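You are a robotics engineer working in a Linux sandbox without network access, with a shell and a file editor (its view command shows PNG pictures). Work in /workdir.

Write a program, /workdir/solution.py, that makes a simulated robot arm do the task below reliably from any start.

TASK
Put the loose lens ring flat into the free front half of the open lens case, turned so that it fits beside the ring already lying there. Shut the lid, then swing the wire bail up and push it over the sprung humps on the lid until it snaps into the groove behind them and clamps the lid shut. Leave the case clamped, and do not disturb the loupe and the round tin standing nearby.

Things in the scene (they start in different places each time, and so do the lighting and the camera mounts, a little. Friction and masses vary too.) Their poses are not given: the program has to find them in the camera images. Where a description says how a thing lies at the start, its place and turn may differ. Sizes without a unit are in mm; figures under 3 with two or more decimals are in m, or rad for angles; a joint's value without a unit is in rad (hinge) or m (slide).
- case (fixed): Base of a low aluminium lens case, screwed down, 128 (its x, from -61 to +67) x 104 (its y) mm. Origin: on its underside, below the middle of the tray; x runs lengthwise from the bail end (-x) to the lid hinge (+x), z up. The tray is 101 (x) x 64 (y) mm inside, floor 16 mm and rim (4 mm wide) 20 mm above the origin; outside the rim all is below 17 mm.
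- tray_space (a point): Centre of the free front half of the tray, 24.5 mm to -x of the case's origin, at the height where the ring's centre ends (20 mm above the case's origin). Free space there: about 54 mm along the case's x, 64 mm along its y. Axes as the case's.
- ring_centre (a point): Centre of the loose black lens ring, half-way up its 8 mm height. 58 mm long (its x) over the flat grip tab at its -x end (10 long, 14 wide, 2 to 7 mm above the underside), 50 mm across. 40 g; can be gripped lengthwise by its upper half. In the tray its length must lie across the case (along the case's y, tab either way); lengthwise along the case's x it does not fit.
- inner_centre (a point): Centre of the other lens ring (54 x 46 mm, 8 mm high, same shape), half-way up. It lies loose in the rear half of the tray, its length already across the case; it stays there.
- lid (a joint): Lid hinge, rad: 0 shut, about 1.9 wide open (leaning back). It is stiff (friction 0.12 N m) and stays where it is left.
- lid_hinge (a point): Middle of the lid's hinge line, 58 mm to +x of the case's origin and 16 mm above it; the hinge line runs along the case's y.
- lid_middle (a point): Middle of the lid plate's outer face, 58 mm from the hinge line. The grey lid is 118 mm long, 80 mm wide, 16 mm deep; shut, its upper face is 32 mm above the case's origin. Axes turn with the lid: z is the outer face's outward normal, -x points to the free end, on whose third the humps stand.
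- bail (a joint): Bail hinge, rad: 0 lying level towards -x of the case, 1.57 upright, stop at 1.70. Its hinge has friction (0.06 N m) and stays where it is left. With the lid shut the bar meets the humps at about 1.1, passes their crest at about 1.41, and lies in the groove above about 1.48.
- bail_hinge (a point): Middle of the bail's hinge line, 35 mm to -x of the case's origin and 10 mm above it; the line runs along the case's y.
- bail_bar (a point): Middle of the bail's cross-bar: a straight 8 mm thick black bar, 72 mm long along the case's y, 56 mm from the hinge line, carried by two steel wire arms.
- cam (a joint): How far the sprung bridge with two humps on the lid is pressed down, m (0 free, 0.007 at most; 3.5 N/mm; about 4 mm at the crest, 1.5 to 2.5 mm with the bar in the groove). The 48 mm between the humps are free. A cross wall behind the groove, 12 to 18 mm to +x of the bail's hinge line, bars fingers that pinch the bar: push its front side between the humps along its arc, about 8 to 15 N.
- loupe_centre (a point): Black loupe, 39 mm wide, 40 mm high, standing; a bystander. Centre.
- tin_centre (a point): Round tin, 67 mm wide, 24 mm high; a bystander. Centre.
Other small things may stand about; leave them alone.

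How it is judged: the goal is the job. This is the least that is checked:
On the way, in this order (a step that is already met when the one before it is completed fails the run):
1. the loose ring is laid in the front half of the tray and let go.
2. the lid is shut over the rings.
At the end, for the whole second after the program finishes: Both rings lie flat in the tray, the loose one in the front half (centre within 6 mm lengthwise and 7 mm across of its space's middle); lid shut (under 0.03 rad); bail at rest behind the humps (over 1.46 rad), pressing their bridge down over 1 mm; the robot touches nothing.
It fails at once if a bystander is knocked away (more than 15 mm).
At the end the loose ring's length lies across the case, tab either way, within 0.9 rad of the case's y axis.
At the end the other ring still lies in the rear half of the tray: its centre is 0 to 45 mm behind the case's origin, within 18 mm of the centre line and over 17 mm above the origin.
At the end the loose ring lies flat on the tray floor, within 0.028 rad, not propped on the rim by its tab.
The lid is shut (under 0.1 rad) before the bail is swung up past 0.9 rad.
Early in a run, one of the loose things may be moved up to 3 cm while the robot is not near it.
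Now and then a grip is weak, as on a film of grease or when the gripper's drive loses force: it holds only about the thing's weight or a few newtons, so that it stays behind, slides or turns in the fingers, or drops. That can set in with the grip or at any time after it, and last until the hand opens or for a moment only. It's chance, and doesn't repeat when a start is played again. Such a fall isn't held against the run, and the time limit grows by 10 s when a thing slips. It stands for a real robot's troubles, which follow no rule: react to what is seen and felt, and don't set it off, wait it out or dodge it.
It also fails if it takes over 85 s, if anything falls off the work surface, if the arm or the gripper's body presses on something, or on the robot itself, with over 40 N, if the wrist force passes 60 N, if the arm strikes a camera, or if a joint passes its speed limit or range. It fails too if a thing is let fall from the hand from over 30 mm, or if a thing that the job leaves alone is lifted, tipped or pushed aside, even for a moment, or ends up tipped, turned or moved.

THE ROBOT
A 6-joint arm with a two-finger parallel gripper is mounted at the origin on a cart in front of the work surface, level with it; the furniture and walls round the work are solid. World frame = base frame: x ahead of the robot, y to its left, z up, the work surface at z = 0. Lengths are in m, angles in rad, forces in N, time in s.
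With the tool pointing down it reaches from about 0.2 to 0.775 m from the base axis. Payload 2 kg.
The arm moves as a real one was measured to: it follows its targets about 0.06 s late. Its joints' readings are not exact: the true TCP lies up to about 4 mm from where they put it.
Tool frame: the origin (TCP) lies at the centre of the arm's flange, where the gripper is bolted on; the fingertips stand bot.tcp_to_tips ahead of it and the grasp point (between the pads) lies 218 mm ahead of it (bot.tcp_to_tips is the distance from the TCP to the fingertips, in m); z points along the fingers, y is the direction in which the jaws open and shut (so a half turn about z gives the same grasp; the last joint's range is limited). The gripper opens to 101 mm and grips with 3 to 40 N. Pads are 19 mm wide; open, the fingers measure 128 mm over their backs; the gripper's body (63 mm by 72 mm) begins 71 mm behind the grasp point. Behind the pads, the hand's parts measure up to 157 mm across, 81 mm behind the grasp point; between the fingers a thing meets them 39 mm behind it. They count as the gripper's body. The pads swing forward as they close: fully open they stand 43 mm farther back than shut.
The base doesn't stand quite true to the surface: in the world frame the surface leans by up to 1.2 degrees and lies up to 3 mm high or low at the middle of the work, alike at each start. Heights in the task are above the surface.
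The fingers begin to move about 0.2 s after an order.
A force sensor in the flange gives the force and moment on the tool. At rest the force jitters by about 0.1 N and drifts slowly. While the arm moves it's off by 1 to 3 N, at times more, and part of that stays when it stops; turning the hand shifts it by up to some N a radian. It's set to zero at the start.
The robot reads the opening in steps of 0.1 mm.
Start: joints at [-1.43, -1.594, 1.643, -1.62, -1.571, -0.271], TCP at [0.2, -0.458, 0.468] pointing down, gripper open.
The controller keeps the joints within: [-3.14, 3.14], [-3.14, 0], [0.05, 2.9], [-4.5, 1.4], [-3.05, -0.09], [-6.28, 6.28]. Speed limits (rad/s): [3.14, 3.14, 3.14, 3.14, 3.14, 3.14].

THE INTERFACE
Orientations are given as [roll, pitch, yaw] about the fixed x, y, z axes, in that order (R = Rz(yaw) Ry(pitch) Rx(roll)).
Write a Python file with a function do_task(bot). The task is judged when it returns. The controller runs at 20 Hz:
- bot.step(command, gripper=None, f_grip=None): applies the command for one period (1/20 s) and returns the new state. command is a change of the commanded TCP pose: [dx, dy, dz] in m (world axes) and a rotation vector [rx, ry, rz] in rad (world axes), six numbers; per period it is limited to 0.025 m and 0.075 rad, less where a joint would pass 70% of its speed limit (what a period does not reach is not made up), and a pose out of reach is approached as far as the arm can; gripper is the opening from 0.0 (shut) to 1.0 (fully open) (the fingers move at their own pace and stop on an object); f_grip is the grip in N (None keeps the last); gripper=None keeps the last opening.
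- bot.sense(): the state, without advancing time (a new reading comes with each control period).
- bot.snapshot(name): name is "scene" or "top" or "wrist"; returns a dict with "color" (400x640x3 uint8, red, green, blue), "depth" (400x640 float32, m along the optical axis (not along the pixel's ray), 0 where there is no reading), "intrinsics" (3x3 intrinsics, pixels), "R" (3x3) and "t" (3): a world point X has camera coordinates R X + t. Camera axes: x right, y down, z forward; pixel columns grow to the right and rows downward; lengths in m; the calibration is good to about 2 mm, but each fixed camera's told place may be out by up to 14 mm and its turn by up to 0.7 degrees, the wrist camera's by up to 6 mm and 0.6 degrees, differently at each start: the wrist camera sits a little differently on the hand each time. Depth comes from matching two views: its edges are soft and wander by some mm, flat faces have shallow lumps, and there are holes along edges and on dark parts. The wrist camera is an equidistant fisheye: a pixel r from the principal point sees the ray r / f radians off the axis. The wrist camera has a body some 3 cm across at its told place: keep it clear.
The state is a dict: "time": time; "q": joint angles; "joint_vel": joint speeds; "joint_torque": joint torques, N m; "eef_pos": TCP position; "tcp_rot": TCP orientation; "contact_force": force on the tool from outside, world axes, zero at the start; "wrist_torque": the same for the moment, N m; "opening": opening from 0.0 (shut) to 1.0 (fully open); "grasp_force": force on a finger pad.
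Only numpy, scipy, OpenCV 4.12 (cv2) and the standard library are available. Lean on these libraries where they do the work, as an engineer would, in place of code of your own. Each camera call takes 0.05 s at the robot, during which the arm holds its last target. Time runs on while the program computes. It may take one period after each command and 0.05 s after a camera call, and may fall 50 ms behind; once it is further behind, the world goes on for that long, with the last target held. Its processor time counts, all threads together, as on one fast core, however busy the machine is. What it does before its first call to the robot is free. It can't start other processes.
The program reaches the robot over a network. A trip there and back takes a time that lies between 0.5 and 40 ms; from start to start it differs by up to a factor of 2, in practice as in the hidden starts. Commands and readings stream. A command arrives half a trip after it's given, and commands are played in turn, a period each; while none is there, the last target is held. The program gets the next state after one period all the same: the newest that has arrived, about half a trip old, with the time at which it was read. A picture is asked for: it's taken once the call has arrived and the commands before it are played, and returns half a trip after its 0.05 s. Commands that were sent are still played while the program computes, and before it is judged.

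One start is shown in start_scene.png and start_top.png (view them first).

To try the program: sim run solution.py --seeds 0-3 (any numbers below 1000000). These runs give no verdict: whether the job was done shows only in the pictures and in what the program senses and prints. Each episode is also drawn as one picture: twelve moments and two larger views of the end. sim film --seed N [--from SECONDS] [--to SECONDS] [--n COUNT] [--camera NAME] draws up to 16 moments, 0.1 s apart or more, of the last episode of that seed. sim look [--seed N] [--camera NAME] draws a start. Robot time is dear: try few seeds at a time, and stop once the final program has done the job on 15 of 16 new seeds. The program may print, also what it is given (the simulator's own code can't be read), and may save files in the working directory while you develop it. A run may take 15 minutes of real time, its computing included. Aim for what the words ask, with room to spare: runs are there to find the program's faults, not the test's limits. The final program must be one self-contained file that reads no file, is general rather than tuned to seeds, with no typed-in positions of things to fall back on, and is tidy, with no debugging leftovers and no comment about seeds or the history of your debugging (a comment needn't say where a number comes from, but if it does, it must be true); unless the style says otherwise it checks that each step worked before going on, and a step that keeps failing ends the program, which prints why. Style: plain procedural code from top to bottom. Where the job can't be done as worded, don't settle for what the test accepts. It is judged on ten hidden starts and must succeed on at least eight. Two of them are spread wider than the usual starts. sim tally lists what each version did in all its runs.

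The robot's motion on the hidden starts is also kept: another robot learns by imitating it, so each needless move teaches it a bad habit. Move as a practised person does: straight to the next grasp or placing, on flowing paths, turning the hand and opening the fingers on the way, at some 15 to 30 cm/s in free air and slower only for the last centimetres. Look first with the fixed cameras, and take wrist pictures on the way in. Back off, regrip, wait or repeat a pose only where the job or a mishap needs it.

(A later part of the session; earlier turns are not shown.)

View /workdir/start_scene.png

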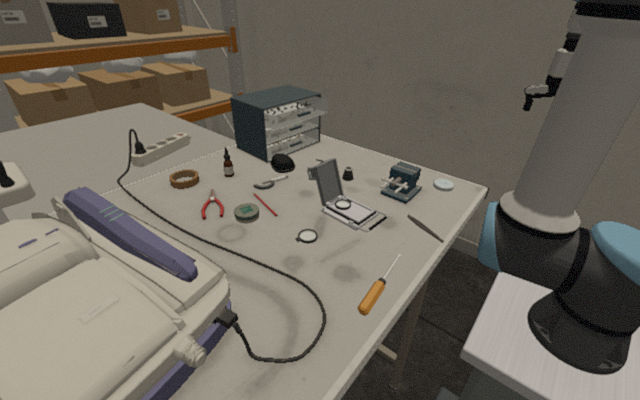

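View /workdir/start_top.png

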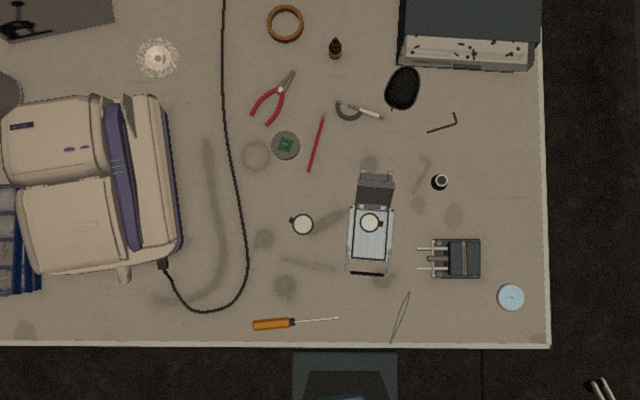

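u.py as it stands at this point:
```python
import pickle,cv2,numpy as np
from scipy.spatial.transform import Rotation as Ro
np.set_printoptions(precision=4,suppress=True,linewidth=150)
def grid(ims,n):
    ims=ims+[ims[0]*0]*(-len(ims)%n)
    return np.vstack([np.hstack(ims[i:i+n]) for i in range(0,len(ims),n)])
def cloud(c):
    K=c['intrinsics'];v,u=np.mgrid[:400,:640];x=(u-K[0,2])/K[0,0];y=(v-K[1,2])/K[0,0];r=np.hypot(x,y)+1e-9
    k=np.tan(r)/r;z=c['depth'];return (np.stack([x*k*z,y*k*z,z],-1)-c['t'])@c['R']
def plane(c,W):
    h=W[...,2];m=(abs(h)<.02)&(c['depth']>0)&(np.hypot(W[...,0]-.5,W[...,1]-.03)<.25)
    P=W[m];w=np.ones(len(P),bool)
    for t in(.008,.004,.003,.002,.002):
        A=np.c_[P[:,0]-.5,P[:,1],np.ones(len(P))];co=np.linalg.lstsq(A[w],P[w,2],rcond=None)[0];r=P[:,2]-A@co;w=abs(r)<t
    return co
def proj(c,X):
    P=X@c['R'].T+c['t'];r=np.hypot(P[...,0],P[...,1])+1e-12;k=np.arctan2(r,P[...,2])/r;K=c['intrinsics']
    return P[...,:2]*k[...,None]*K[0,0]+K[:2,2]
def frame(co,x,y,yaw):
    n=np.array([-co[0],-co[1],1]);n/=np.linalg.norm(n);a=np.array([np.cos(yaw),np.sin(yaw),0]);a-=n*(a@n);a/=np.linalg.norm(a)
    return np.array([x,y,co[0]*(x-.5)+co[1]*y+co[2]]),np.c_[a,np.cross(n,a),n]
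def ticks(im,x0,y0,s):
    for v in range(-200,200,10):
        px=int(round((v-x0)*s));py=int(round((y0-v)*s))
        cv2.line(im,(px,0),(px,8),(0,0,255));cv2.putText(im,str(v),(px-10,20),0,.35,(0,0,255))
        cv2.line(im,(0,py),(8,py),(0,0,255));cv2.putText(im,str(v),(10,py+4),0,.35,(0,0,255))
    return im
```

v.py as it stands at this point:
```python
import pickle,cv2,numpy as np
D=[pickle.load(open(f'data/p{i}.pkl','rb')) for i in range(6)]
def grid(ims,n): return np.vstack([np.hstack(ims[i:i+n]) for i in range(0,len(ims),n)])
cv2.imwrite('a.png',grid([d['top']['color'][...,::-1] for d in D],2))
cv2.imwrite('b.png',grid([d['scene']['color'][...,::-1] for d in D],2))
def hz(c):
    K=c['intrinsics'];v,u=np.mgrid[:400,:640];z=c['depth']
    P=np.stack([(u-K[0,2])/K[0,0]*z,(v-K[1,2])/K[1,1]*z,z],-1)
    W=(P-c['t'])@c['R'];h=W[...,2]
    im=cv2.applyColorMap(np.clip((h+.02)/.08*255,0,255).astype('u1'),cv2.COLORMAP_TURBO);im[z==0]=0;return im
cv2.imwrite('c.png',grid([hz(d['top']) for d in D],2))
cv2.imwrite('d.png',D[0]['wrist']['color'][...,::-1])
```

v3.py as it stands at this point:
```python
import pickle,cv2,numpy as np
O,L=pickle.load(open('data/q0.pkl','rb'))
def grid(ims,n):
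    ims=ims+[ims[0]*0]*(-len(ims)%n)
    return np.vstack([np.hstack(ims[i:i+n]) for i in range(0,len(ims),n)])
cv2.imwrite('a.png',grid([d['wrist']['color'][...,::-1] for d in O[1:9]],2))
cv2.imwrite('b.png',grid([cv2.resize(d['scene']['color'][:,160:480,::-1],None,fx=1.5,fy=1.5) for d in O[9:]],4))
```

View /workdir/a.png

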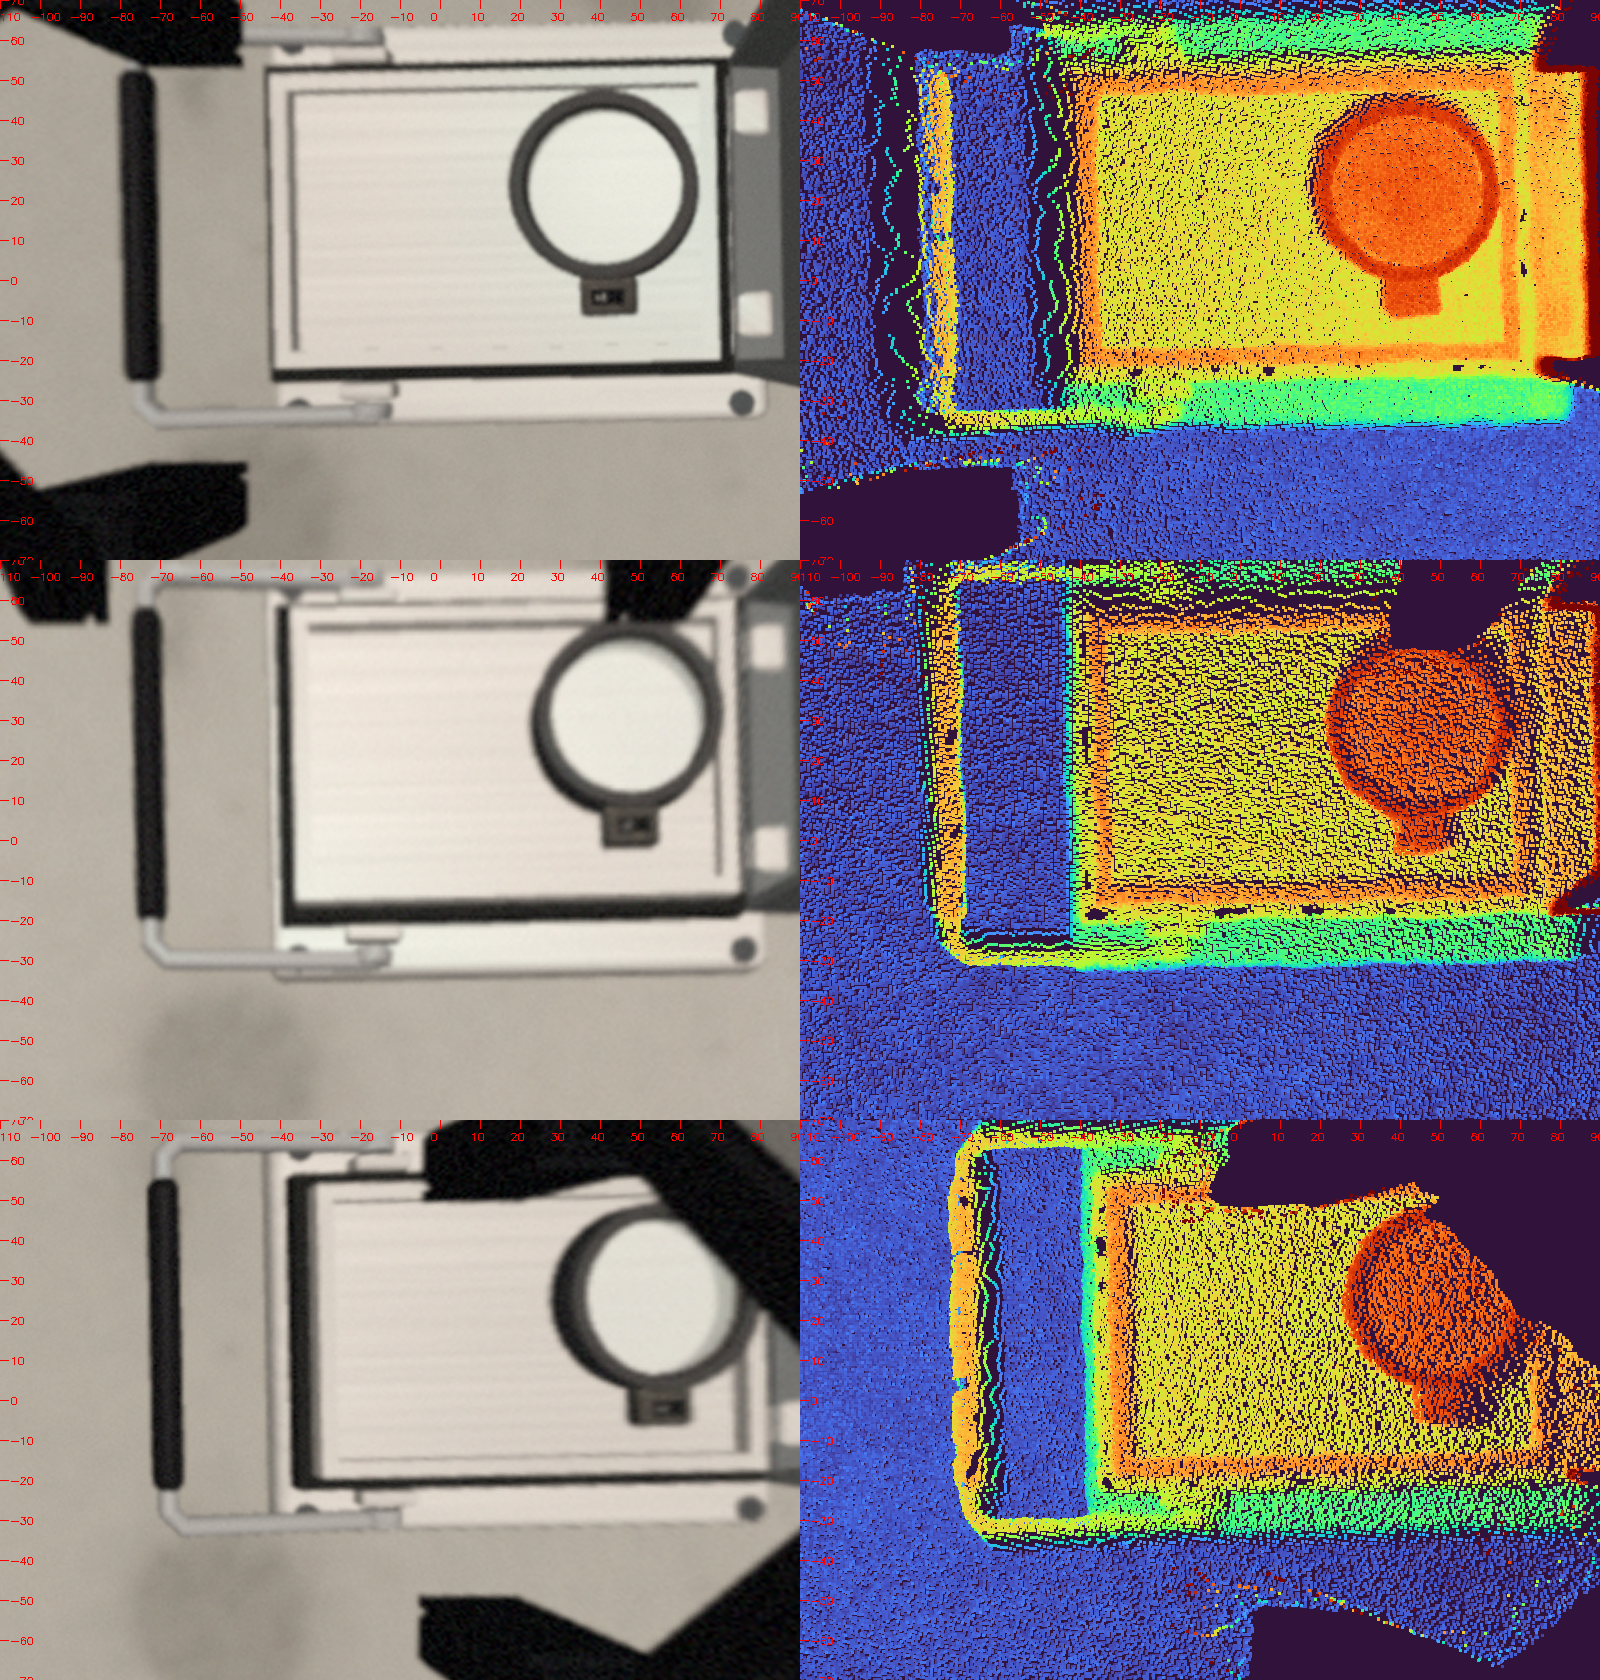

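```bash
cd /workdir; cat lib0.py > probe.py; cat >> probe.py <<'E'
def do_task(bot):
    a=A(bot);out=[]
    cy=-.285;o=np.array([.5275,-.028,.003]);Rc=Ro.from_euler('z',cy)
    C=lambda x,y,z:o+Rc.apply([x,y,z])/1000
    for p,yaw in [(C(70,-30,400),-1.57),(C(110,0,390),0),(C(170,0,390),0),(C(-20,0,330),0)]:
        a.go(p,down(yaw+cy),g=.7);a.wait(6);out.append(a.snap('wrist'))
    # moving pictures
    for i in range(14):
        v=min(i+1,14-i,3)/3*.01
        a.s=bot.step([0,v,0,0,0,0]);a.p[1]+=v
        if i in(4,8): s=a.s;d=a.snap('wrist');d['before']=s;out.append(d);print(s['time'],d['s']['time'],s['eef_pos'],d['s']['eef_pos'],a.p)
    for g in (.7,.58,0):
        a.go((.43,.06,.25),down(cy),g=g);a.wait(20);out.append(a.snap('wrist'));f0=a.s['contact_force']
        for i in range(120):
            a.s=bot.step([0,0,-.0004,0,0,0]);a.p[2]-=.0004;f=a.s['contact_force']-f0
            if f[2]>.8: print(g,a.p[2].round(4),a.s['eef_pos'][2].round(4),f.round(1),round(a.s['opening'],4))
            if f[2]>10:break
        for i in range(4): a.wait(1);print('  ',a.s['eef_pos'][2].round(4),(a.s['contact_force']-f0).round(1),round(a.s['opening'],4))
        out.append(a.snap('wrist'))
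        a.go((.43,.06,.25),down(cy))
    pickle.dump((out,a.log),open('/workdir/data/q1.pkl','wb'))
E
sim run probe.py --seeds 0; cat > v3.py <<'E'
from u import *
O,L=pickle.load(open('data/q1.pkl','rb'))
cv2.imwrite('a.png',grid([cv2.convertScaleAbs(d['wrist']['color'][...,::-1],alpha=1.5) for d in O[:6]],2))
im=np.zeros((800,1600,3),'u1')
for d,col in zip(O[:3],[(0,0,255),(0,255,0),(255,128,0)]):
    c=d['wrist'];W=cloud(c);co=plane(c,W);o,R=frame(co,.5275,-.028,-.285)
    Q=((W-o)@R*1000)[c['depth']>0];Q=Q[(Q[:,2]<150)&(abs(Q[:,1])<50)]
    for k,m in enumerate([abs(Q[:,1])<15,abs(Q[:,1])>22]):
        q=Q[m];ii=((160-q[:,2])*5).astype(int);jj=((q[:,0]-20)*5).astype(int);m=(ii>=0)&(ii<800)&(jj>=0)&(jj<800)
        im[ii[m],jj[m]+800*k]=col
cv2.imwrite('b.png',ticks(im,20,160,5))
E
python3 v3.py
```

View /workdir/a.png

View /workdir/b.png

```text
seed 0: ran (25.06 s)
  peaks (forces smoothed over 0.04 s; joint_speed as a share of its limit): {'wrist_N': 33.09, 'joint_speed': 0.32}
  printed:
    8.8583 8.9583 [ 0.50837669 -0.00198683  0.33295885] [0.50829044 0.0157646  0.33302928] [0.50830677 0.01762315 0.333     ]
    9.1583 9.25 [0.50837828 0.03801985 0.33298021] [0.50830695 0.05498841 0.33302681] [0.50830677 0.05762315 0.333     ]
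    0.7 0.2204 0.2213 [-5.3  2.4 13.8] 0.7011
       0.2211 [-10.5   4.1  24.4] 0.7022
       0.2211 [-12.7   4.9  29.4] 0.7022
       0.2211 [-12.4   4.6  27.5] 0.7022
       0.2211 [-12.    4.6  26.9] 0.7022
    0.58 0.2472 0.248 [ 0.1 -0.5  0.9] 0.5804
    0.58 0.2468 0.2476 [-0.1 -0.5  0.8] 0.5804
    0.58 0.2356 0.2364 [-0.  -0.9  1.1] 0.5804
    0.58 0.2352 0.236 [-0.1 -0.9  0.9] 0.5804
    0.58 0.226 0.2268 [-0.  -0.3  1.1] 0.5804
    0.58 0.2256 0.2264 [-3.2  1.3 10.9] 0.5804
       0.2263 [-8.8  3.1 22.6] 0.5815
       0.2262 [-11.2   3.8  27.4] 0.5827
       0.2262 [-10.8   3.6  25.3] 0.5827
       0.2262 [-10.7   3.1  24.9] 0.5827
    0 0.2356 0.2365 [-6.7  1.1 14.9] 0.0
       0.2364 [-12.6   2.   28. ] 0.0012
       0.2363 [-14.9   2.2  32.7] 0.0012
       0.2364 [-14.6   2.1  30.4] 0.0012
       0.2364 [-14.2   1.8  29.6] 0.0012
seed 0 drawn, picture: /workdir/pics/film_8_0.png
1 run
```

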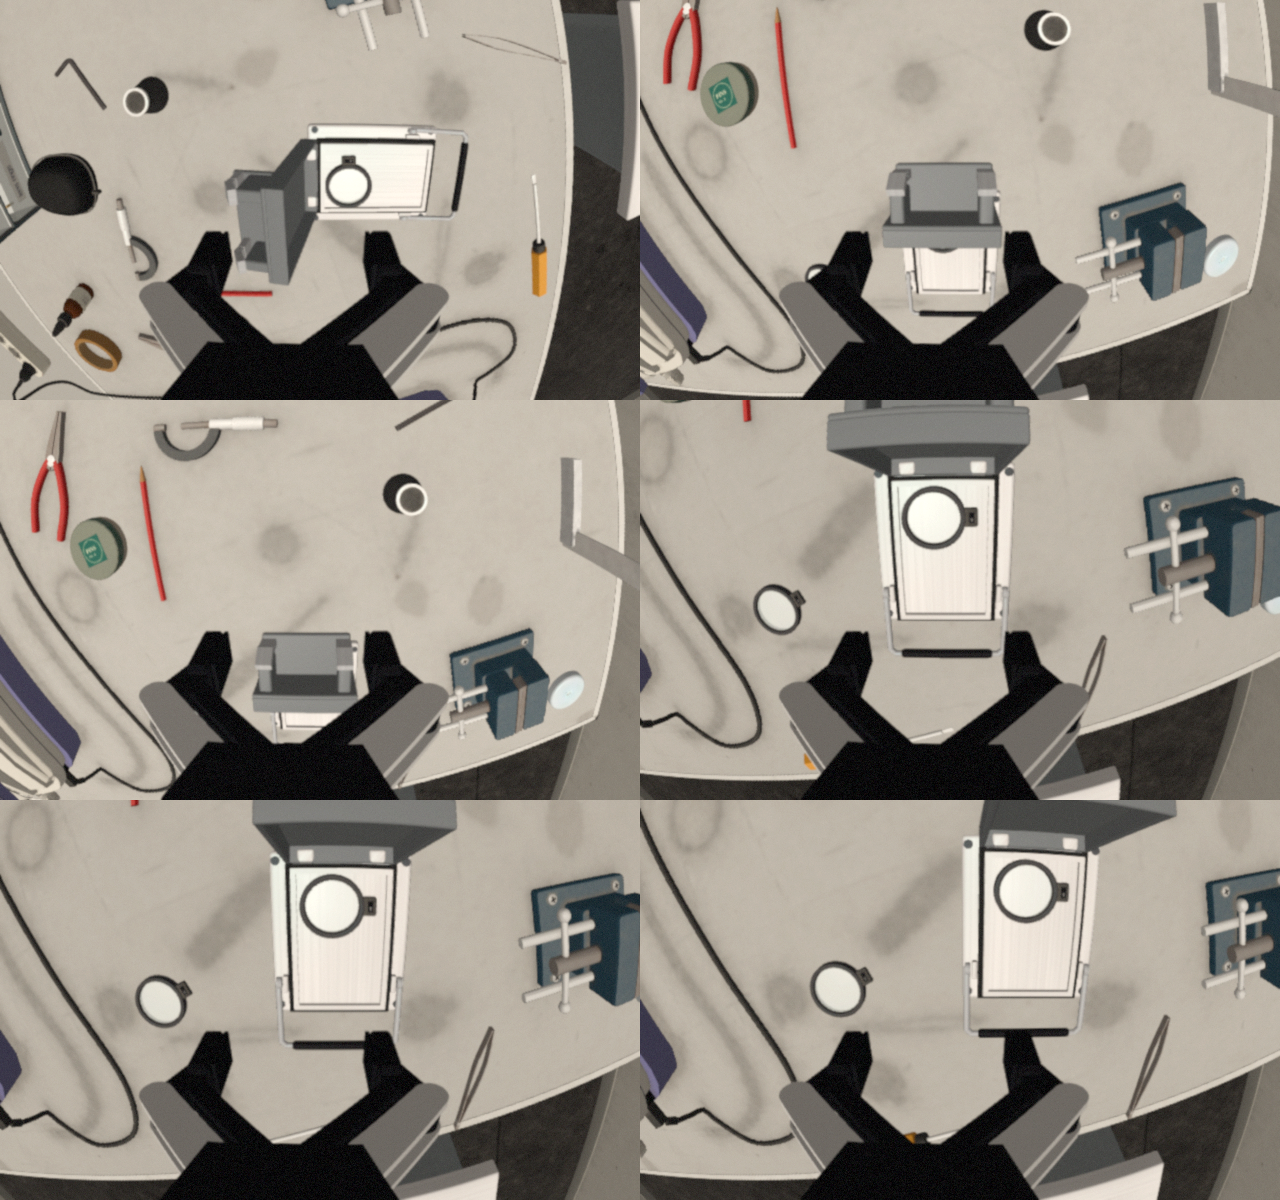

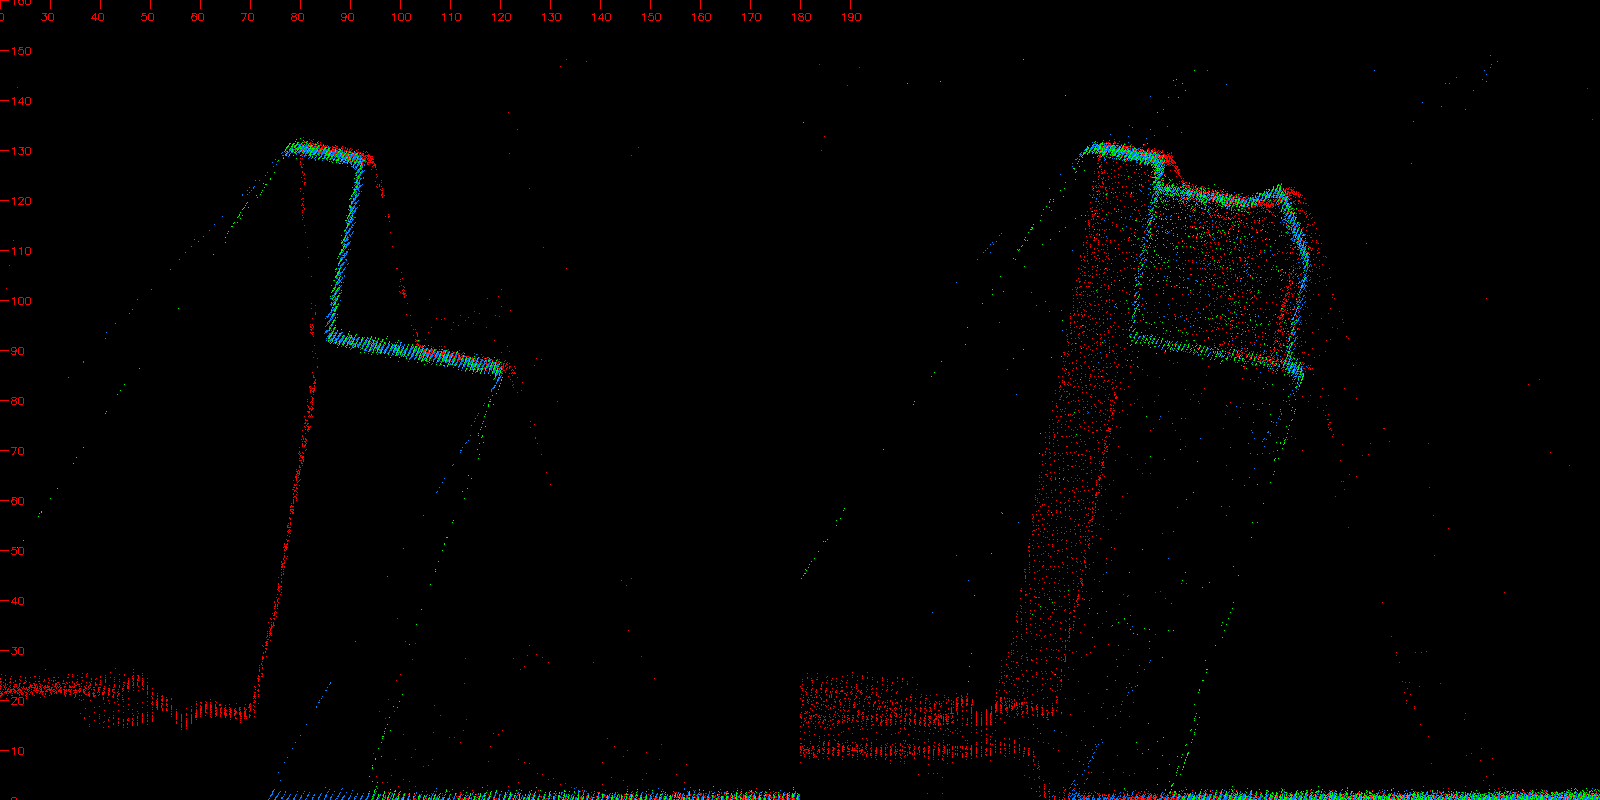

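```bash
cd /workdir; cat > part1.py <<'E'
"""Lay the loose lens ring in the lens case, shut the lid and clamp it with the bail.

Poses are 4x4 matrices in the world frame and lengths are in metres. The "hand" pose has
the tool's axes and lies where the tips of the shut fingers are.
"""
import cv2
import numpy as np
from scipy.ndimage import uniform_filter1d
from scipy.optimize import least_squares
from scipy.spatial.transform import Rotation

cv2.setNumThreads(1)
MM = 0.001
PERIOD = 0.05

# Gripper
FULL_OPENING = 101 * MM
PAD_HALF_WIDTH = 9.5 * MM
FINGER_THICKNESS = 13.5 * MM
FINGER_LINK = 55 * MM           # the pads swing on links of this length ...
FINGER_LINK_SHUT = 0.0585       # ... which stand at this angle when shut

# Rings
RING_LENGTH = 58 * MM
RING_RADIUS = 25 * MM
INNER_RING_RADIUS = 23 * MM
RING_WALL = 4 * MM
LENS_HEIGHT = 6.6 * MM          # lens face above the ring's underside
LENS_EDGE_HEIGHT = 7 * MM       # where the lens is seen to meet the black wall

# Case, in its own frame
TRAY_HALF = np.array([50.5, 32]) * MM
RIM_HALF = np.array([54.5, 36]) * MM
GASKET_HALF = np.array([58.3, 39.3]) * MM   # black seal round the rim, at floor height
FLOOR_HEIGHT = 16 * MM
RIM_HEIGHT = 20 * MM
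TRAY_SPACE_X = -24.5 * MM
LID_HINGE = np.array([58, 0, 16]) * MM
LID_DEPTH = 16 * MM
BAIL_HINGE = np.array([-35, 0, 10]) * MM
BAIL_LENGTH = 56 * MM
BAR_RADIUS = 4 * MM


class StepFailed(Exception):
    """A step of the job cannot be completed."""


# ---------------------------------------------------------------- geometry

def pose(origin=(0, 0, 0), turn=(0, 0, 0)):
    """Pose from an origin and a rotation vector."""
    T = np.eye(4)
    T[:3, :3] = Rotation.from_rotvec(turn).as_matrix()
    T[:3, 3] = origin
    return T


def upright_pose(origin, normal, heading):
    """Pose with its z along the normal and its x as near to the heading as can be."""
    y = np.cross(normal, heading)
    y /= np.linalg.norm(y)
    T = pose(origin)
    T[:3, :3] = np.column_stack([np.cross(y, normal), y, normal])
    return T


def to_world(T, points):
    return np.asarray(points) @ T[:3, :3].T + T[:3, 3]


def to_local(T, points):
    return (np.asarray(points) - T[:3, 3]) @ T[:3, :3]


def grid_points(xs, ys, z):
    x, y = np.meshgrid(xs, ys)
    return np.dstack([x, y, np.full_like(x, z)])


def polar_points(angles, radii, z):
    r, a = np.meshgrid(radii, angles)
    return np.dstack([r * np.cos(a), r * np.sin(a), np.full_like(r, z)])


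def fit_plane(points, tolerances):
    """Pose of the plane that most points lie in; each tolerance is one round of trimming."""
    centre = np.median(points, axis=0)
    A = np.column_stack([points[:, :2] - centre[:2], np.ones(len(points))])
    fit = np.array([0, 0, centre[2]])
    for tolerance in tolerances:
        keep = np.abs(A @ fit - points[:, 2]) < tolerance
        fit = np.linalg.lstsq(A[keep], points[keep, 2], rcond=None)[0]
    normal = np.array([-fit[0], -fit[1], 1])
    return upright_pose([*centre[:2], fit[2]], normal / np.linalg.norm(normal), (1, 0, 0))


def tip_setback(width):
    """How far the fingertips stand behind their shut position at this opening."""
    link = np.arcsin(np.sin(FINGER_LINK_SHUT) + width / 2 / FINGER_LINK)
    return FINGER_LINK * (np.cos(FINGER_LINK_SHUT) - np.cos(link))


# ---------------------------------------------------------------- pictures

def told_camera_pose(shot):
    T = np.eye(4)
    T[:3, :3] = shot["R"].T
    T[:3, 3] = -shot["R"].T @ shot["t"]
    return T


def pixel_rays(intrinsics, fisheye):
    """Every pixel's ray, scaled to unit depth."""
    v, u = np.mgrid[:400, :640].astype(np.float32)
    x, y = (u - intrinsics[0, 2]) / intrinsics[0, 0], (v - intrinsics[1, 2]) / intrinsics[1, 1]
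    r = np.hypot(x, y) + 1e-9
    stretch = np.tan(r) / r if fisheye else 1
    return np.dstack([x * stretch, y * stretch, np.ones_like(x)]).astype(np.float32)


def make_view(shot, rays, fisheye):
    return {"grey": cv2.cvtColor(shot["color"], cv2.COLOR_RGB2GRAY).astype(np.float32),
            "depth": shot["depth"], "intrinsics": shot["intrinsics"], "rays": rays,
            "fisheye": fisheye, "camera": told_camera_pose(shot)}


def project(view, points):
    p = to_local(view["camera"], points)
    r = np.hypot(p[..., :1], p[..., 1:2]) + 1e-12
    scale = np.arctan2(r, p[..., 2:]) / r if view["fisheye"] else 1 / p[..., 2:]
    return p[..., :2] * scale * view["intrinsics"][0, 0] + view["intrinsics"][:2, 2]


def grey_at(view, points):
    """Brightness at a two-dimensional array of world points."""
    return cv2.remap(view["grey"], project(view, points).astype(np.float32), None,
                     cv2.INTER_LINEAR, borderMode=cv2.BORDER_REPLICATE)


def cloud(view, window=np.s_[::2, ::2], mask=True):
    """World points of the pixels in a window that have a depth reading."""
    depth = view["depth"][window]
    valid = (depth > 0) & mask
    return to_world(view["camera"], view["rays"][window][valid] * depth[valid, None])


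def find_rises(profiles, offsets):
    """Place and steepness of the sharpest dark-to-bright step in each row."""
    slope = np.gradient(cv2.GaussianBlur(profiles, (7, 1), 1.5), axis=1)
    rows = np.arange(len(slope))
    peak = slope[:, 1:-1].argmax(axis=1) + 1
    before, top, after = (slope[rows, peak + k] for k in (-1, 0, 1))
    shift = np.clip(0.5 * (before - after) / np.minimum(before - 2 * top + after, -1e-6), -1, 1)
    return offsets[peak] + shift * (offsets[1] - offsets[0]), top


def fingertip_correction(view, hand, width):
    """Shift and roll of the wrist camera (hand axes) that put the fingertips where they are seen.

    Returns None if they don't stand out against the background.
    """
    z = -tip_setback(width)
    along = np.linspace(0, 1, 12)[:, None]
    edges = []
    for side in (-1, 1):
        front = np.array([PAD_HALF_WIDTH, side * (width / 2 + 5 * MM), z])
        inner = np.array([-6 * MM, side * width / 2, z])
        edges.append((front + along * [0, side * 5 * MM, 0], np.array([1, 0, 0])))
        edges.append((inner + along * [12 * MM, 0, 0], np.array([0, -side, 0])))

    # Coarse: slide a patch that is dark on the tips and bright beside them over the picture.
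    dark = np.vstack([p - 2 * MM * n for p, n in edges])
    bright = np.vstack([p + 2 * MM * n for p, n in edges])
    shifts = grid_points(np.arange(-11, 12) * MM, np.arange(-11, 12) * MM, 0).reshape(-1, 1, 3)
    contrast = (np.log(grey_at(view, to_world(hand, bright + shifts)) + 10)
                - np.log(grey_at(view, to_world(hand, dark + shifts)) + 10)).mean(axis=1)
    shift = shifts[contrast.argmax(), 0]

    offsets = np.arange(-3.5, 3.6, 0.2) * MM
    seen = []
    for points, normal in edges:
        profiles = grey_at(view, to_world(hand, points[:, None] + shift + offsets[:, None] * normal))
        found, _ = find_rises(profiles, offsets)
        clear = profiles[:, -4:].min(axis=1) > 3 * profiles[:, :4].max(axis=1) + 20
        if clear.sum() < 6:
            return None
        seen.append(points[clear].mean(axis=0) + shift + np.median(found[clear]) * normal)

    camera = to_local(hand, view["camera"][:3, 3])

    def misses(correction):
        fix = camera_fix(camera, correction)
        eye, rays = to_world(fix, camera), (np.array(seen) - camera) @ fix[:3, :3].T
        hits = eye + rays * (z - eye[2]) / rays[:, 2:]
        return [(hit - points[0]) @ normal / MM for hit, (points, normal) in zip(hits, edges)]

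    return least_squares(misses, np.zeros(4), method="lm", diff_step=None, xtol=1e-3).x


def camera_fix(camera, correction):
    """Hand-frame transform of a correction: a roll about the line of sight and a shift."""
    return pose(correction[:3], correction[3] * camera / np.linalg.norm(camera))


# ---------------------------------------------------------------- finding things

def find_table(view, near, radius):
    points = cloud(view, np.s_[::5, ::5])
    close = (np.linalg.norm(points[:, :2] - near[:2], axis=1) < radius) & (np.abs(points[:, 2]) < 0.04)
    if close.sum() < 200:
        raise StepFailed("the work surface is not in view")
    noise = 1.5 * MM if view["fisheye"] else 5 * MM
    return fit_plane(points[close], [10 * MM, 3 * noise, 2 * noise, noise, noise])


def fit_ring(view, window, mask, table):
    """Underside pose and outer radius of the ring round a bright patch, or None if it is no ring."""
    points = cloud(view, window, mask)
    if len(points) < 40:
        return None
    if view["fisheye"]:
        lens = fit_plane(points, [30 * MM, 4 * MM, 2 * MM])
    else:
        lens = upright_pose(np.median(points, axis=0), table[:3, 2], (1, 0, 0))
    ring = lens @ pose((0, 0, -LENS_HEIGHT))
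    angles = np.linspace(0, 2 * np.pi, 48, endpoint=False)
    radii = np.arange(26, 14, -0.3) * MM
    A = np.column_stack([np.cos(angles), np.sin(angles), np.ones(len(angles))])
    for _ in range(2):
        profiles = grey_at(view, to_world(ring, polar_points(angles, radii, LENS_EDGE_HEIGHT)))
        edge, _ = find_rises(profiles, radii)
        keep = profiles.min(axis=1) < 0.65 * profiles[:, -1]
        for tolerance in (3 * MM, 1.5 * MM, 1 * MM):
            fit = np.linalg.lstsq(A[keep], edge[keep], rcond=None)[0]
            keep &= np.abs(A @ fit - edge) < tolerance
            if keep.mean() < 0.6:
                return None
        ring = ring @ pose((fit[0], fit[1], 0))
    return {"pose": ring, "radius": fit[2] + RING_WALL}


def find_rings(view, table):
    """All lens rings in a view: bright discs closed in by a dark wall."""
    grey = view["grey"]
    size = 25 if view["fisheye"] else 7
    background = cv2.morphologyEx(grey, cv2.MORPH_CLOSE, np.ones((size, size), np.uint8))
    light = (grey > 0.62 * background) & (grey > 0.6 * np.median(grey[::8, ::8]))
    _, labels, stats, centres = cv2.connectedComponentsWithStats(light.astype(np.uint8), connectivity=4)
    rings = []
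    for label in np.flatnonzero((stats[:, 4] > 100) & (stats[:, 4] < 12000)):
        x, y, w, h, area = stats[label]
        window = np.s_[y:y + h, x:x + w]
        patch = (labels[window] == label).astype(np.uint8)
        width = max(w, h) * np.median(view["depth"][window][patch > 0]) / view["intrinsics"][0, 0]
        if label == 0 or area < 0.5 * w * h or not 25 * MM < width < 52 * MM:
            continue
        margin = max(w, h) // 8 | 1
        core = cv2.erode(patch, np.ones((margin, margin), np.uint8), borderValue=0)
        ring = fit_ring(view, window, core > 0, table)
        if ring and INNER_RING_RADIUS - 2 * MM < ring["radius"] < RING_RADIUS + 2 * MM:
            rings.append(ring)
    return rings


def turn_to_tab(view, ring):
    """The ring's pose turned so that the tab lies at its -x end."""
    angles = np.radians(np.arange(0, 360, 1.0))
    radii = ring["radius"] + np.arange(3.5, 7.1, 0.5) * MM
    shade = np.log(grey_at(view, to_world(ring["pose"], polar_points(angles, radii, 6.5 * MM))) + 20).mean(axis=1)
    tab = uniform_filter1d(shade, 27, mode="wrap")
    flank = uniform_filter1d(shade, 9, mode="wrap")
    contrast = np.minimum(np.roll(flank, 22), np.roll(flank, -22)) - tab
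    coarse = contrast.argmax()
    near = (coarse + np.arange(-8, 9)) % 360
    return ring["pose"] @ pose(turn=(0, 0, angles[near[tab[near].argmin()]] + np.pi))


def match_case(view, guess, turns, reach):
    """Coarse case pose: the best match of the black gasket between the bright rim and base."""
    cell = 1.5 * MM
    xs, ys = np.arange(-42, 43) * cell, np.arange(-30, 31) * cell
    x, y, _ = np.moveaxis(grid_points(xs, ys, 0), 2, 0)
    outside = np.maximum(np.abs(x) - RIM_HALF[0], np.abs(y) - RIM_HALF[1]) - 2 * MM
    template = np.exp(-0.5 * (outside / (1.5 * MM)) ** 2).astype(np.float32)
    pad = int(reach / cell)
    area = grid_points(np.arange(-42 - pad, 43 + pad) * cell, np.arange(-30 - pad, 31 + pad) * cell, FLOOR_HEIGHT)
    best_score, best = -1, None
    for turn in turns:
        frame = guess @ pose(turn=(0, 0, turn))
        image = grey_at(view, to_world(frame, area))
        lines = cv2.morphologyEx(image, cv2.MORPH_BLACKHAT, np.ones((5, 5), np.uint8))
        _, score, _, (col, row) = cv2.minMaxLoc(cv2.matchTemplate(lines, template, cv2.TM_CCOEFF_NORMED))
        if score > best_score:
            best_score, best = score, frame @ pose(((col - pad) * cell, (row - pad) * cell, 0))
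    return best, best_score


def refine_case(view, case):
    """Fit the case to the middle of the gasket's visible stretches; None if too little shows."""
    sides = []
    for sign in (-1, 1):
        sides += [((x, 0), (0, sign)) for x in np.linspace(-50, 50, 34) * MM]
        sides += [((0, y), (sign, 0)) for y in np.linspace(-32, 32, 24) * MM]
    along, normal = (np.array(column) for column in zip(*sides))
    offsets = np.arange(-5, 5.1, 0.25) * MM
    for _ in range(2):
        eye = to_local(case, view["camera"][:3, 3])
        rim = along + normal * RIM_HALF
        hidden = ((rim - eye[:2]) * normal).sum(axis=1) * (RIM_HEIGHT - FLOOR_HEIGHT) / (eye[2] - RIM_HEIGHT)
        middle = along + normal * ((RIM_HALF + GASKET_HALF) / 2 + np.maximum(hidden, 0)[:, None] / 2)
        flat = middle[:, None] + offsets[:, None] * normal[:, None]
        points = to_world(case, np.dstack([flat, np.full(flat.shape[:2], FLOOR_HEIGHT)]))
        profiles = grey_at(view, points)
        outer, rise = find_rises(profiles, offsets)
        inner, fall = find_rises(-profiles, offsets)

        rim_top = to_world(case, np.column_stack([rim - 2 * MM * normal, np.full(len(rim), RIM_HEIGHT)]))
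        depth = cv2.remap(view["depth"], project(view, rim_top[None]).astype(np.float32), None, cv2.INTER_NEAREST)[0]
        in_sight = np.abs(depth - to_local(view["camera"], rim_top)[:, 2]) < 6 * MM
        keep = (in_sight & (np.minimum(rise, fall) > 0.03 * profiles.max(axis=1))
                & (outer > inner) & (outer - inner < 5.5 * MM))
        A = np.column_stack([normal, middle[:, 0] * normal[:, 1] - middle[:, 1] * normal[:, 0]])
        error = (inner + outer) / 2
        for tolerance in (2 * MM, 1 * MM, 0.6 * MM):
            fit = np.linalg.lstsq(A[keep], error[keep], rcond=None)[0]
            keep &= np.abs(A @ fit - error) < tolerance
            if np.abs(normal[keep]).sum(axis=0).min() < 8:
                return None
        case = case @ pose((fit[0], fit[1], 0), (0, 0, fit[2]))
    return case


def on_table(table, T):
    """The pose T laid flat on the table."""
    x, y, _ = to_local(table, T[:3, 3])
    return upright_pose(to_world(table, (x, y, 0)), table[:3, 2], T[:3, 0])


def find_case(view, table, rings):
    """Coarse case pose from the top view: it holds a ring, and its lid stands up behind that."""
    points = to_local(table, cloud(view))
    best_score, best = 0.25, None
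    for ring in rings:
        centre = to_local(table, ring["pose"][:3, 3])
        lid = points[(np.linalg.norm(points[:, :2] - centre[:2], axis=1) < 0.09) & (points[:, 2] > 0.09)]
        if centre[2] < FLOOR_HEIGHT / 2 or len(lid) < 10:
            continue
        heading = table[:3, :2] @ (lid[:, :2].mean(axis=0) - centre[:2])
        guess = on_table(table, upright_pose(ring["pose"][:3, 3], table[:3, 2], heading))
        case, score = match_case(view, guess @ pose((TRAY_SPACE_X, 0, 0)), np.arange(-0.39, 0.4, 0.03), 24 * MM)
        if score > best_score:
            best_score, best = score, case
    if best is None:
        raise StepFailed("the open lens case is not in the top view")
    return best


def off_hand(view):
    """The wrist view's points, without those on the fingers."""
    points = cloud(view)
    x, y, z = to_local(view["hand"], points).T
    return points[(z > 3 * MM) | (np.abs(x) > 25 * MM) | (np.abs(y) > 90 * MM)]


def densest(angles, spread, least):
    """The angles that lie in the highest crowded cluster."""
    angles = np.sort(angles)
    crowd = np.arange(len(angles)) - np.searchsorted(angles, angles - spread)
    top = angles[crowd >= max(least, crowd.max(initial=0) / 6)]
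    return angles[(angles > top[-1] - 2 * spread) & (angles <= top[-1])] if len(top) else top


def measure_lid(points, case):
    """Lid angle from the strip between the humps at its free end; None if that isn't seen."""
    x, y, z = (to_local(case, points) - LID_HINGE).T
    reach = np.hypot(x, z)
    strip = (np.abs(y) < 18 * MM) & (reach > 102 * MM) & (reach < 120 * MM) & (z > 11 * MM)
    angles = densest(np.arctan2(z, -x)[strip] - np.arcsin(LID_DEPTH / reach[strip]), 0.06, 12)
    if len(angles) == 0:
        return None
    return np.percentile(angles, 95 if angles[0] > 1 else 50)


def measure_bail(view, points, case):
    """Bail angle from the bar's middle and the wire beyond its ends; None if they aren't seen."""
    local = to_local(case, points)
    sight = local - to_local(case, view["camera"][:3, 3])
    sight[:, 1] = 0
    x, y, z = (local + 0.7 * BAR_RADIUS * sight / np.linalg.norm(sight, axis=1)[:, None] - BAIL_HINGE).T
    bar = (np.abs(y) < 20 * MM) & (np.abs(np.hypot(x, z) - BAIL_LENGTH) < 5 * MM) & (local[:, 2] > 7 * MM)
    angles = np.arctan2(z, -x)[bar]
    angles = angles[(angles > -0.2) & (angles < 1.72)]
    if len(angles) < 12:
        return None
    crowd = (np.abs(angles[:, None] - angles) < 0.06).sum(axis=1)
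    return np.median(angles[np.abs(angles - angles[crowd.argmax()]) < 0.1])
E
cat > t1.py <<'E'
from u import pickle,Ro,grid
from part1 import *
import time
np.set_printoptions(precision=2,suppress=True,linewidth=170)
def yaw(T): return round(float(np.arctan2(T[1,0],T[0,0])),4)
for i in range(6):
    d=pickle.load(open(f'data/p{i}.pkl','rb'));t=time.process_time()
    v=make_view(d['top'],pixel_rays(d['top']['intrinsics'],False),False)
    tb=find_table(v,np.array([.55,0]),.3);rs=find_rings(v,tb);c=find_case(v,tb,rs)
    print(i,c[:3,3]*1e3,yaw(c),match_case(v,c,[0],.005)[1],'lid',measure_lid(cloud(v,np.s_[:,:]),c),time.process_time()-t)
    for r in rs: print('   ',to_local(c,r['pose'][:3,3])*1e3,round(r['radius']*1e3,2),yaw(turn_to_tab(v,r)))
    if i==2:c0=c
O,L=pickle.load(open('data/q0.pkl','rb'));O1,_=pickle.load(open('data/q1.pkl','rb'))
def hand(s): return pose(s['eef_pos'],Ro.from_euler('xyz',s['tcp_rot']).as_rotvec())@pose((0,0,.2335))
mount=np.linalg.inv(hand(O[0]['s']))@told_camera_pose(O[0]['wrist'])
rays=pixel_rays(O[0]['wrist']['intrinsics'],True)
for k,d in enumerate(O[1:9]+O1):
    t=time.process_time()
    v=make_view(d['wrist'],rays,True);H=v['camera']@np.linalg.inv(mount);v['hand']=H
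    co=fingertip_correction(v,H,d['s']['opening']*.101) if d['s']['opening']>.3 else None
    if co is not None and k==0:cc=co
    t1=time.process_time()
    v['camera']=H@camera_fix(mount[:3,3],cc)@mount
    tb=find_table(v,H[:3,3],.2);rs=find_rings(v,tb);t2=time.process_time()
    c,sc=match_case(v,on_table(tb,c0),[-.03,0,.03],.025);c=refine_case(v,c);t3=time.process_time()
    print(k,'corr',None if co is None else co*1e3,'tab@touch',(to_world(tb,[*to_local(tb,(.43,.06,.003))[:2],0])[2]*1e3).round(2),'score',round(sc,2),np.array([t1-t,t2-t1,t3-t2])*1e3)
    if c is not None:
        P=off_hand(v);print('    case',c[:3,3]*1e3,yaw(c),measure_lid(P,c),measure_bail(v,P,c))
    for r in rs: print('       ring',r['pose'][:2,3]*1e3,(to_local(tb,r['pose'][:3,3])[2]*1e3).round(2),round(r['radius']*1e3,2),yaw(turn_to_tab(v,r)),'tilt',r['pose'][:3,2]@tb[:3,:2]*1e3)
E
OMP_NUM_THREADS=1 OPENBLAS_NUM_THREADS=1 python3 t1.py
```

```text
0 [ 567.47 -113.6     6.73] 0.0625 0.6590223908424377 lid 1.7565662046174455 0.3783341219999996
    [ 70.83 200.    -0.08] 24.58 -2.6183
    [25.96  3.03 12.96] 22.64 1.6057
1 [589.94 -66.98  14.39] -0.2367 0.6838473081588745 lid 1.8308248045133684 0.3052671570000003
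    [  1.08 220.65  -3.21] 24.68 0.6283
    [27.32  6.07 16.14] 22.56 1.2915
2 [531.3  -26.27   7.61] -0.2859 0.6791367530822754 lid 1.8132908934935867 0.31260395600000024
    [27.32  6.07 16.87] 22.59 1.2915
    [-60.17 173.97  -1.62] 24.76 1.7104
3 [540.48 -77.27  -7.81] 0.273 0.6931260228157043 lid 1.9931522936782313 0.2947691319999999
    [27.49  3.77 15.3 ] 22.74 1.8326
    [ 61.18 158.96  -0.19] 24.74 -2.1642
4 [591.05 -63.79  -1.65] -0.1358 0.686734676361084 lid 1.9501963500060566 0.28767450600000055
    [25.96  3.03 14.59] 22.5 1.4137
    [-113.31  198.53   -2.19] 24.77 -2.2865
5 [539.41 -87.64  -8.25] -0.2666 0.7010172605514526 lid 2.8929912614897666 0.3536871660000003
    [-23.46 247.04  -0.19] 24.69 2.8272
    [27.49  3.77 14.42] 22.7 1.2915
0 corr [ 3.59 -2.01  2.81 -5.52] tab@touch 2.18 score 0.62 [29.03 35.88 25.92]
    case [527.73 -28.52   2.05] -0.2862 1.763711686656458 0.08240037740011036
       ring [556.32 -29.88] 15.23 22.88 1.309 tilt [-18.28  -2.79]
       ring [519.73 138.53] -0.71 24.66 1.7279 tilt [-4.12  4.18]
1 corr [ 3.64 -2.    2.75 -5.53] tab@touch 2.13 score 0.56 [29.38 35.92 24.57]
    case [527.32 -29.11   1.98] -0.2866 1.7562380777967532 0.08812177040243913
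       ring [555.9  -30.53] 15.32 22.64 1.309 tilt [ 5.94 -6.42]
       ring [519.41 138.13] -0.68 24.45 1.7279 tilt [-11.19   0.7 ]
2 corr [ 3.66 -1.98  2.69 -5.3 ] tab@touch 2.0 score 0.53 [27.84 38.   27.  ]
    case [527.34 -29.23   1.85] -0.2869 None 0.09151724071285106
       ring [555.79 -30.68] 15.32 22.61 1.2916 tilt [ 0.72 -4.19]
       ring [519.29 138.03] -0.67 24.48 1.7279 tilt [-9.34 16.39]
3 corr [ 1.93 -2.24  2.85 26.05] tab@touch 1.11 score 0.47 [27.46 36.45 20.31]
       ring [556.58 -30.73] 15.21 22.57 -2.0072 tilt [-1.94  1.07]
4 corr [ 5.86 -0.74 -0.97 -5.64] tab@touch 0.83 score 0.59 [30.02 42.42 21.01]
       ring [519.53 136.55] -0.69 24.54 1.693 tilt [6.76 4.01]
       ring [555.92 -31.46] 15.27 22.58 1.2741 tilt [ 7.15 -7.18]
5 corr [ 3.58 -2.03  2.86 -5.18] tab@touch 0.71 score 0.55 [27.45 35.86 19.55]
       ring [519.44 136.93] -0.58 24.36 1.693 tilt [-5.68  4.38]
       ring [555.51 -31.29] 15.35 22.17 1.2565 tilt [1.93 5.66]
6 corr [ 3.57 -1.98  2.82 -6.18] tab@touch 0.74 score 0.42 [25.88 40.61 22.09]
       ring [521.51 137.94] -0.63 24.58 1.7104 tilt [-8.23  2.12]
7 corr [ 3.57 -2.    2.87 -5.48] tab@touch 0.63 score 0.48 [27.87 26.11 19.46]
       ring [520.76 138.02] -0.63 24.52 1.7104 tilt [ 1. -3.]
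8 corr [ 3.37 -2.    2.87 -4.21] tab@touch -0.1 score 0.51 [27.55 25.21 23.91]
    case [529.01 -30.74   1.06] -0.2886 1.7533351682172236 0.08130091654378434
       ring [557.2  -31.96] 15.29 22.69 1.309 tilt [9.44 1.07]
9 corr [ 3.35 -2.05  2.91 -4.07] tab@touch 1.56 score 0.58 [25.26 15.84 19.26]
10 corr [ 3.33 -2.01  3.   -4.22] tab@touch 1.49 score 0.43 [25.63 16.62 19.08]
11 corr [ 3.38 -2.03  2.86 -5.23] tab@touch 1.9 score 0.58 [26.04 32.65 24.27]
    case [527.58 -29.01   1.76] -0.2855 1.7543240811352452 0.08258819304309545
       ring [556.21 -30.41] 15.28 22.7 1.309 tilt [11.85  3.01]
       ring [519.59 138.22] -0.8 24.5 1.7279 tilt [-8.83 -2.3 ]
12 corr [ 3.4  -2.03  2.89 -3.91] tab@touch 1.72 score 0.6 [25.39 30.28 24.57]
    case [527.82 -28.76   1.55] -0.2867 1.6972746243426668 0.09711495571299253
       ring [556.54 -29.94] 15.29 22.74 1.2916 tilt [ 6.2  -9.01]
       ring [519.79 138.37] -0.8 24.49 1.7279 tilt [ 6.07 -0.97]
13 corr [  2.71  -1.86   2.7  -19.95] tab@touch 1.47 score 0.57 [24.54 31.57 25.32]
    case [528.25 -28.48   1.25] -0.2868 1.6388474829721318 0.07432174418802094
       ring [556.74 -29.47] 15.26 22.69 1.309 tilt [1.95 3.72]
       ring [520.22 138.39] -0.66 24.65 1.7279 tilt [-3.43  9.03]
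14 corr [ 3.39 -2.    2.84 -4.19] tab@touch 1.61 score 0.68 [28.55 27.99 22.97]
    case [528.04 -28.66   1.39] -0.2863 None 0.09145718840271391
       ring [519.76 138.34] -0.65 24.52 1.7279 tilt [-2.82  7.82]
15 corr [ 3.4  -1.99  2.87 -6.8 ] tab@touch 1.49 score 0.62 [24.32 29.88 26.35]
    case [527.97 -28.87   1.25] -0.2864 None 0.09093420896846123
       ring [519.66 138.18] -0.67 24.42 1.7104 tilt [-0.25  6.15]
16 corr [ 3.37 -1.99  2.9  -5.1 ] tab@touch 1.65 score 0.67 [27.51 26.92 24.26]
    case [528.03 -28.67   1.39] -0.2865 None 0.09192893845895844
       ring [519.77 138.32] -0.63 24.49 1.7279 tilt [-4.57  5.12]
17 corr [ 3.51 -1.97  2.84 -5.35] tab@touch 1.53 score 0.63 [26.7  30.11 24.91]
    case [527.98 -28.83   1.26] -0.2866 None 0.09029476203521741
       ring [519.65 138.21] -0.71 24.42 1.7104 tilt [4.22 4.76]
18 corr None tab@touch 1.63 score 0.67 [ 0.59 29.65 23.15]
    case [528.03 -28.66   1.36] -0.2865 None 0.09078594167357198
       ring [519.76 138.33] -0.6 24.45 1.7279 tilt [-0.33  0.41]
19 corr None tab@touch 1.52 score 0.65 [ 0.92 32.25 25.55]
    case [528.06 -28.75   1.27] -0.2859 None 0.09244514391710781
       ring [519.73 138.27] -0.67 24.44 1.7104 tilt [-0.87  4.09]
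```

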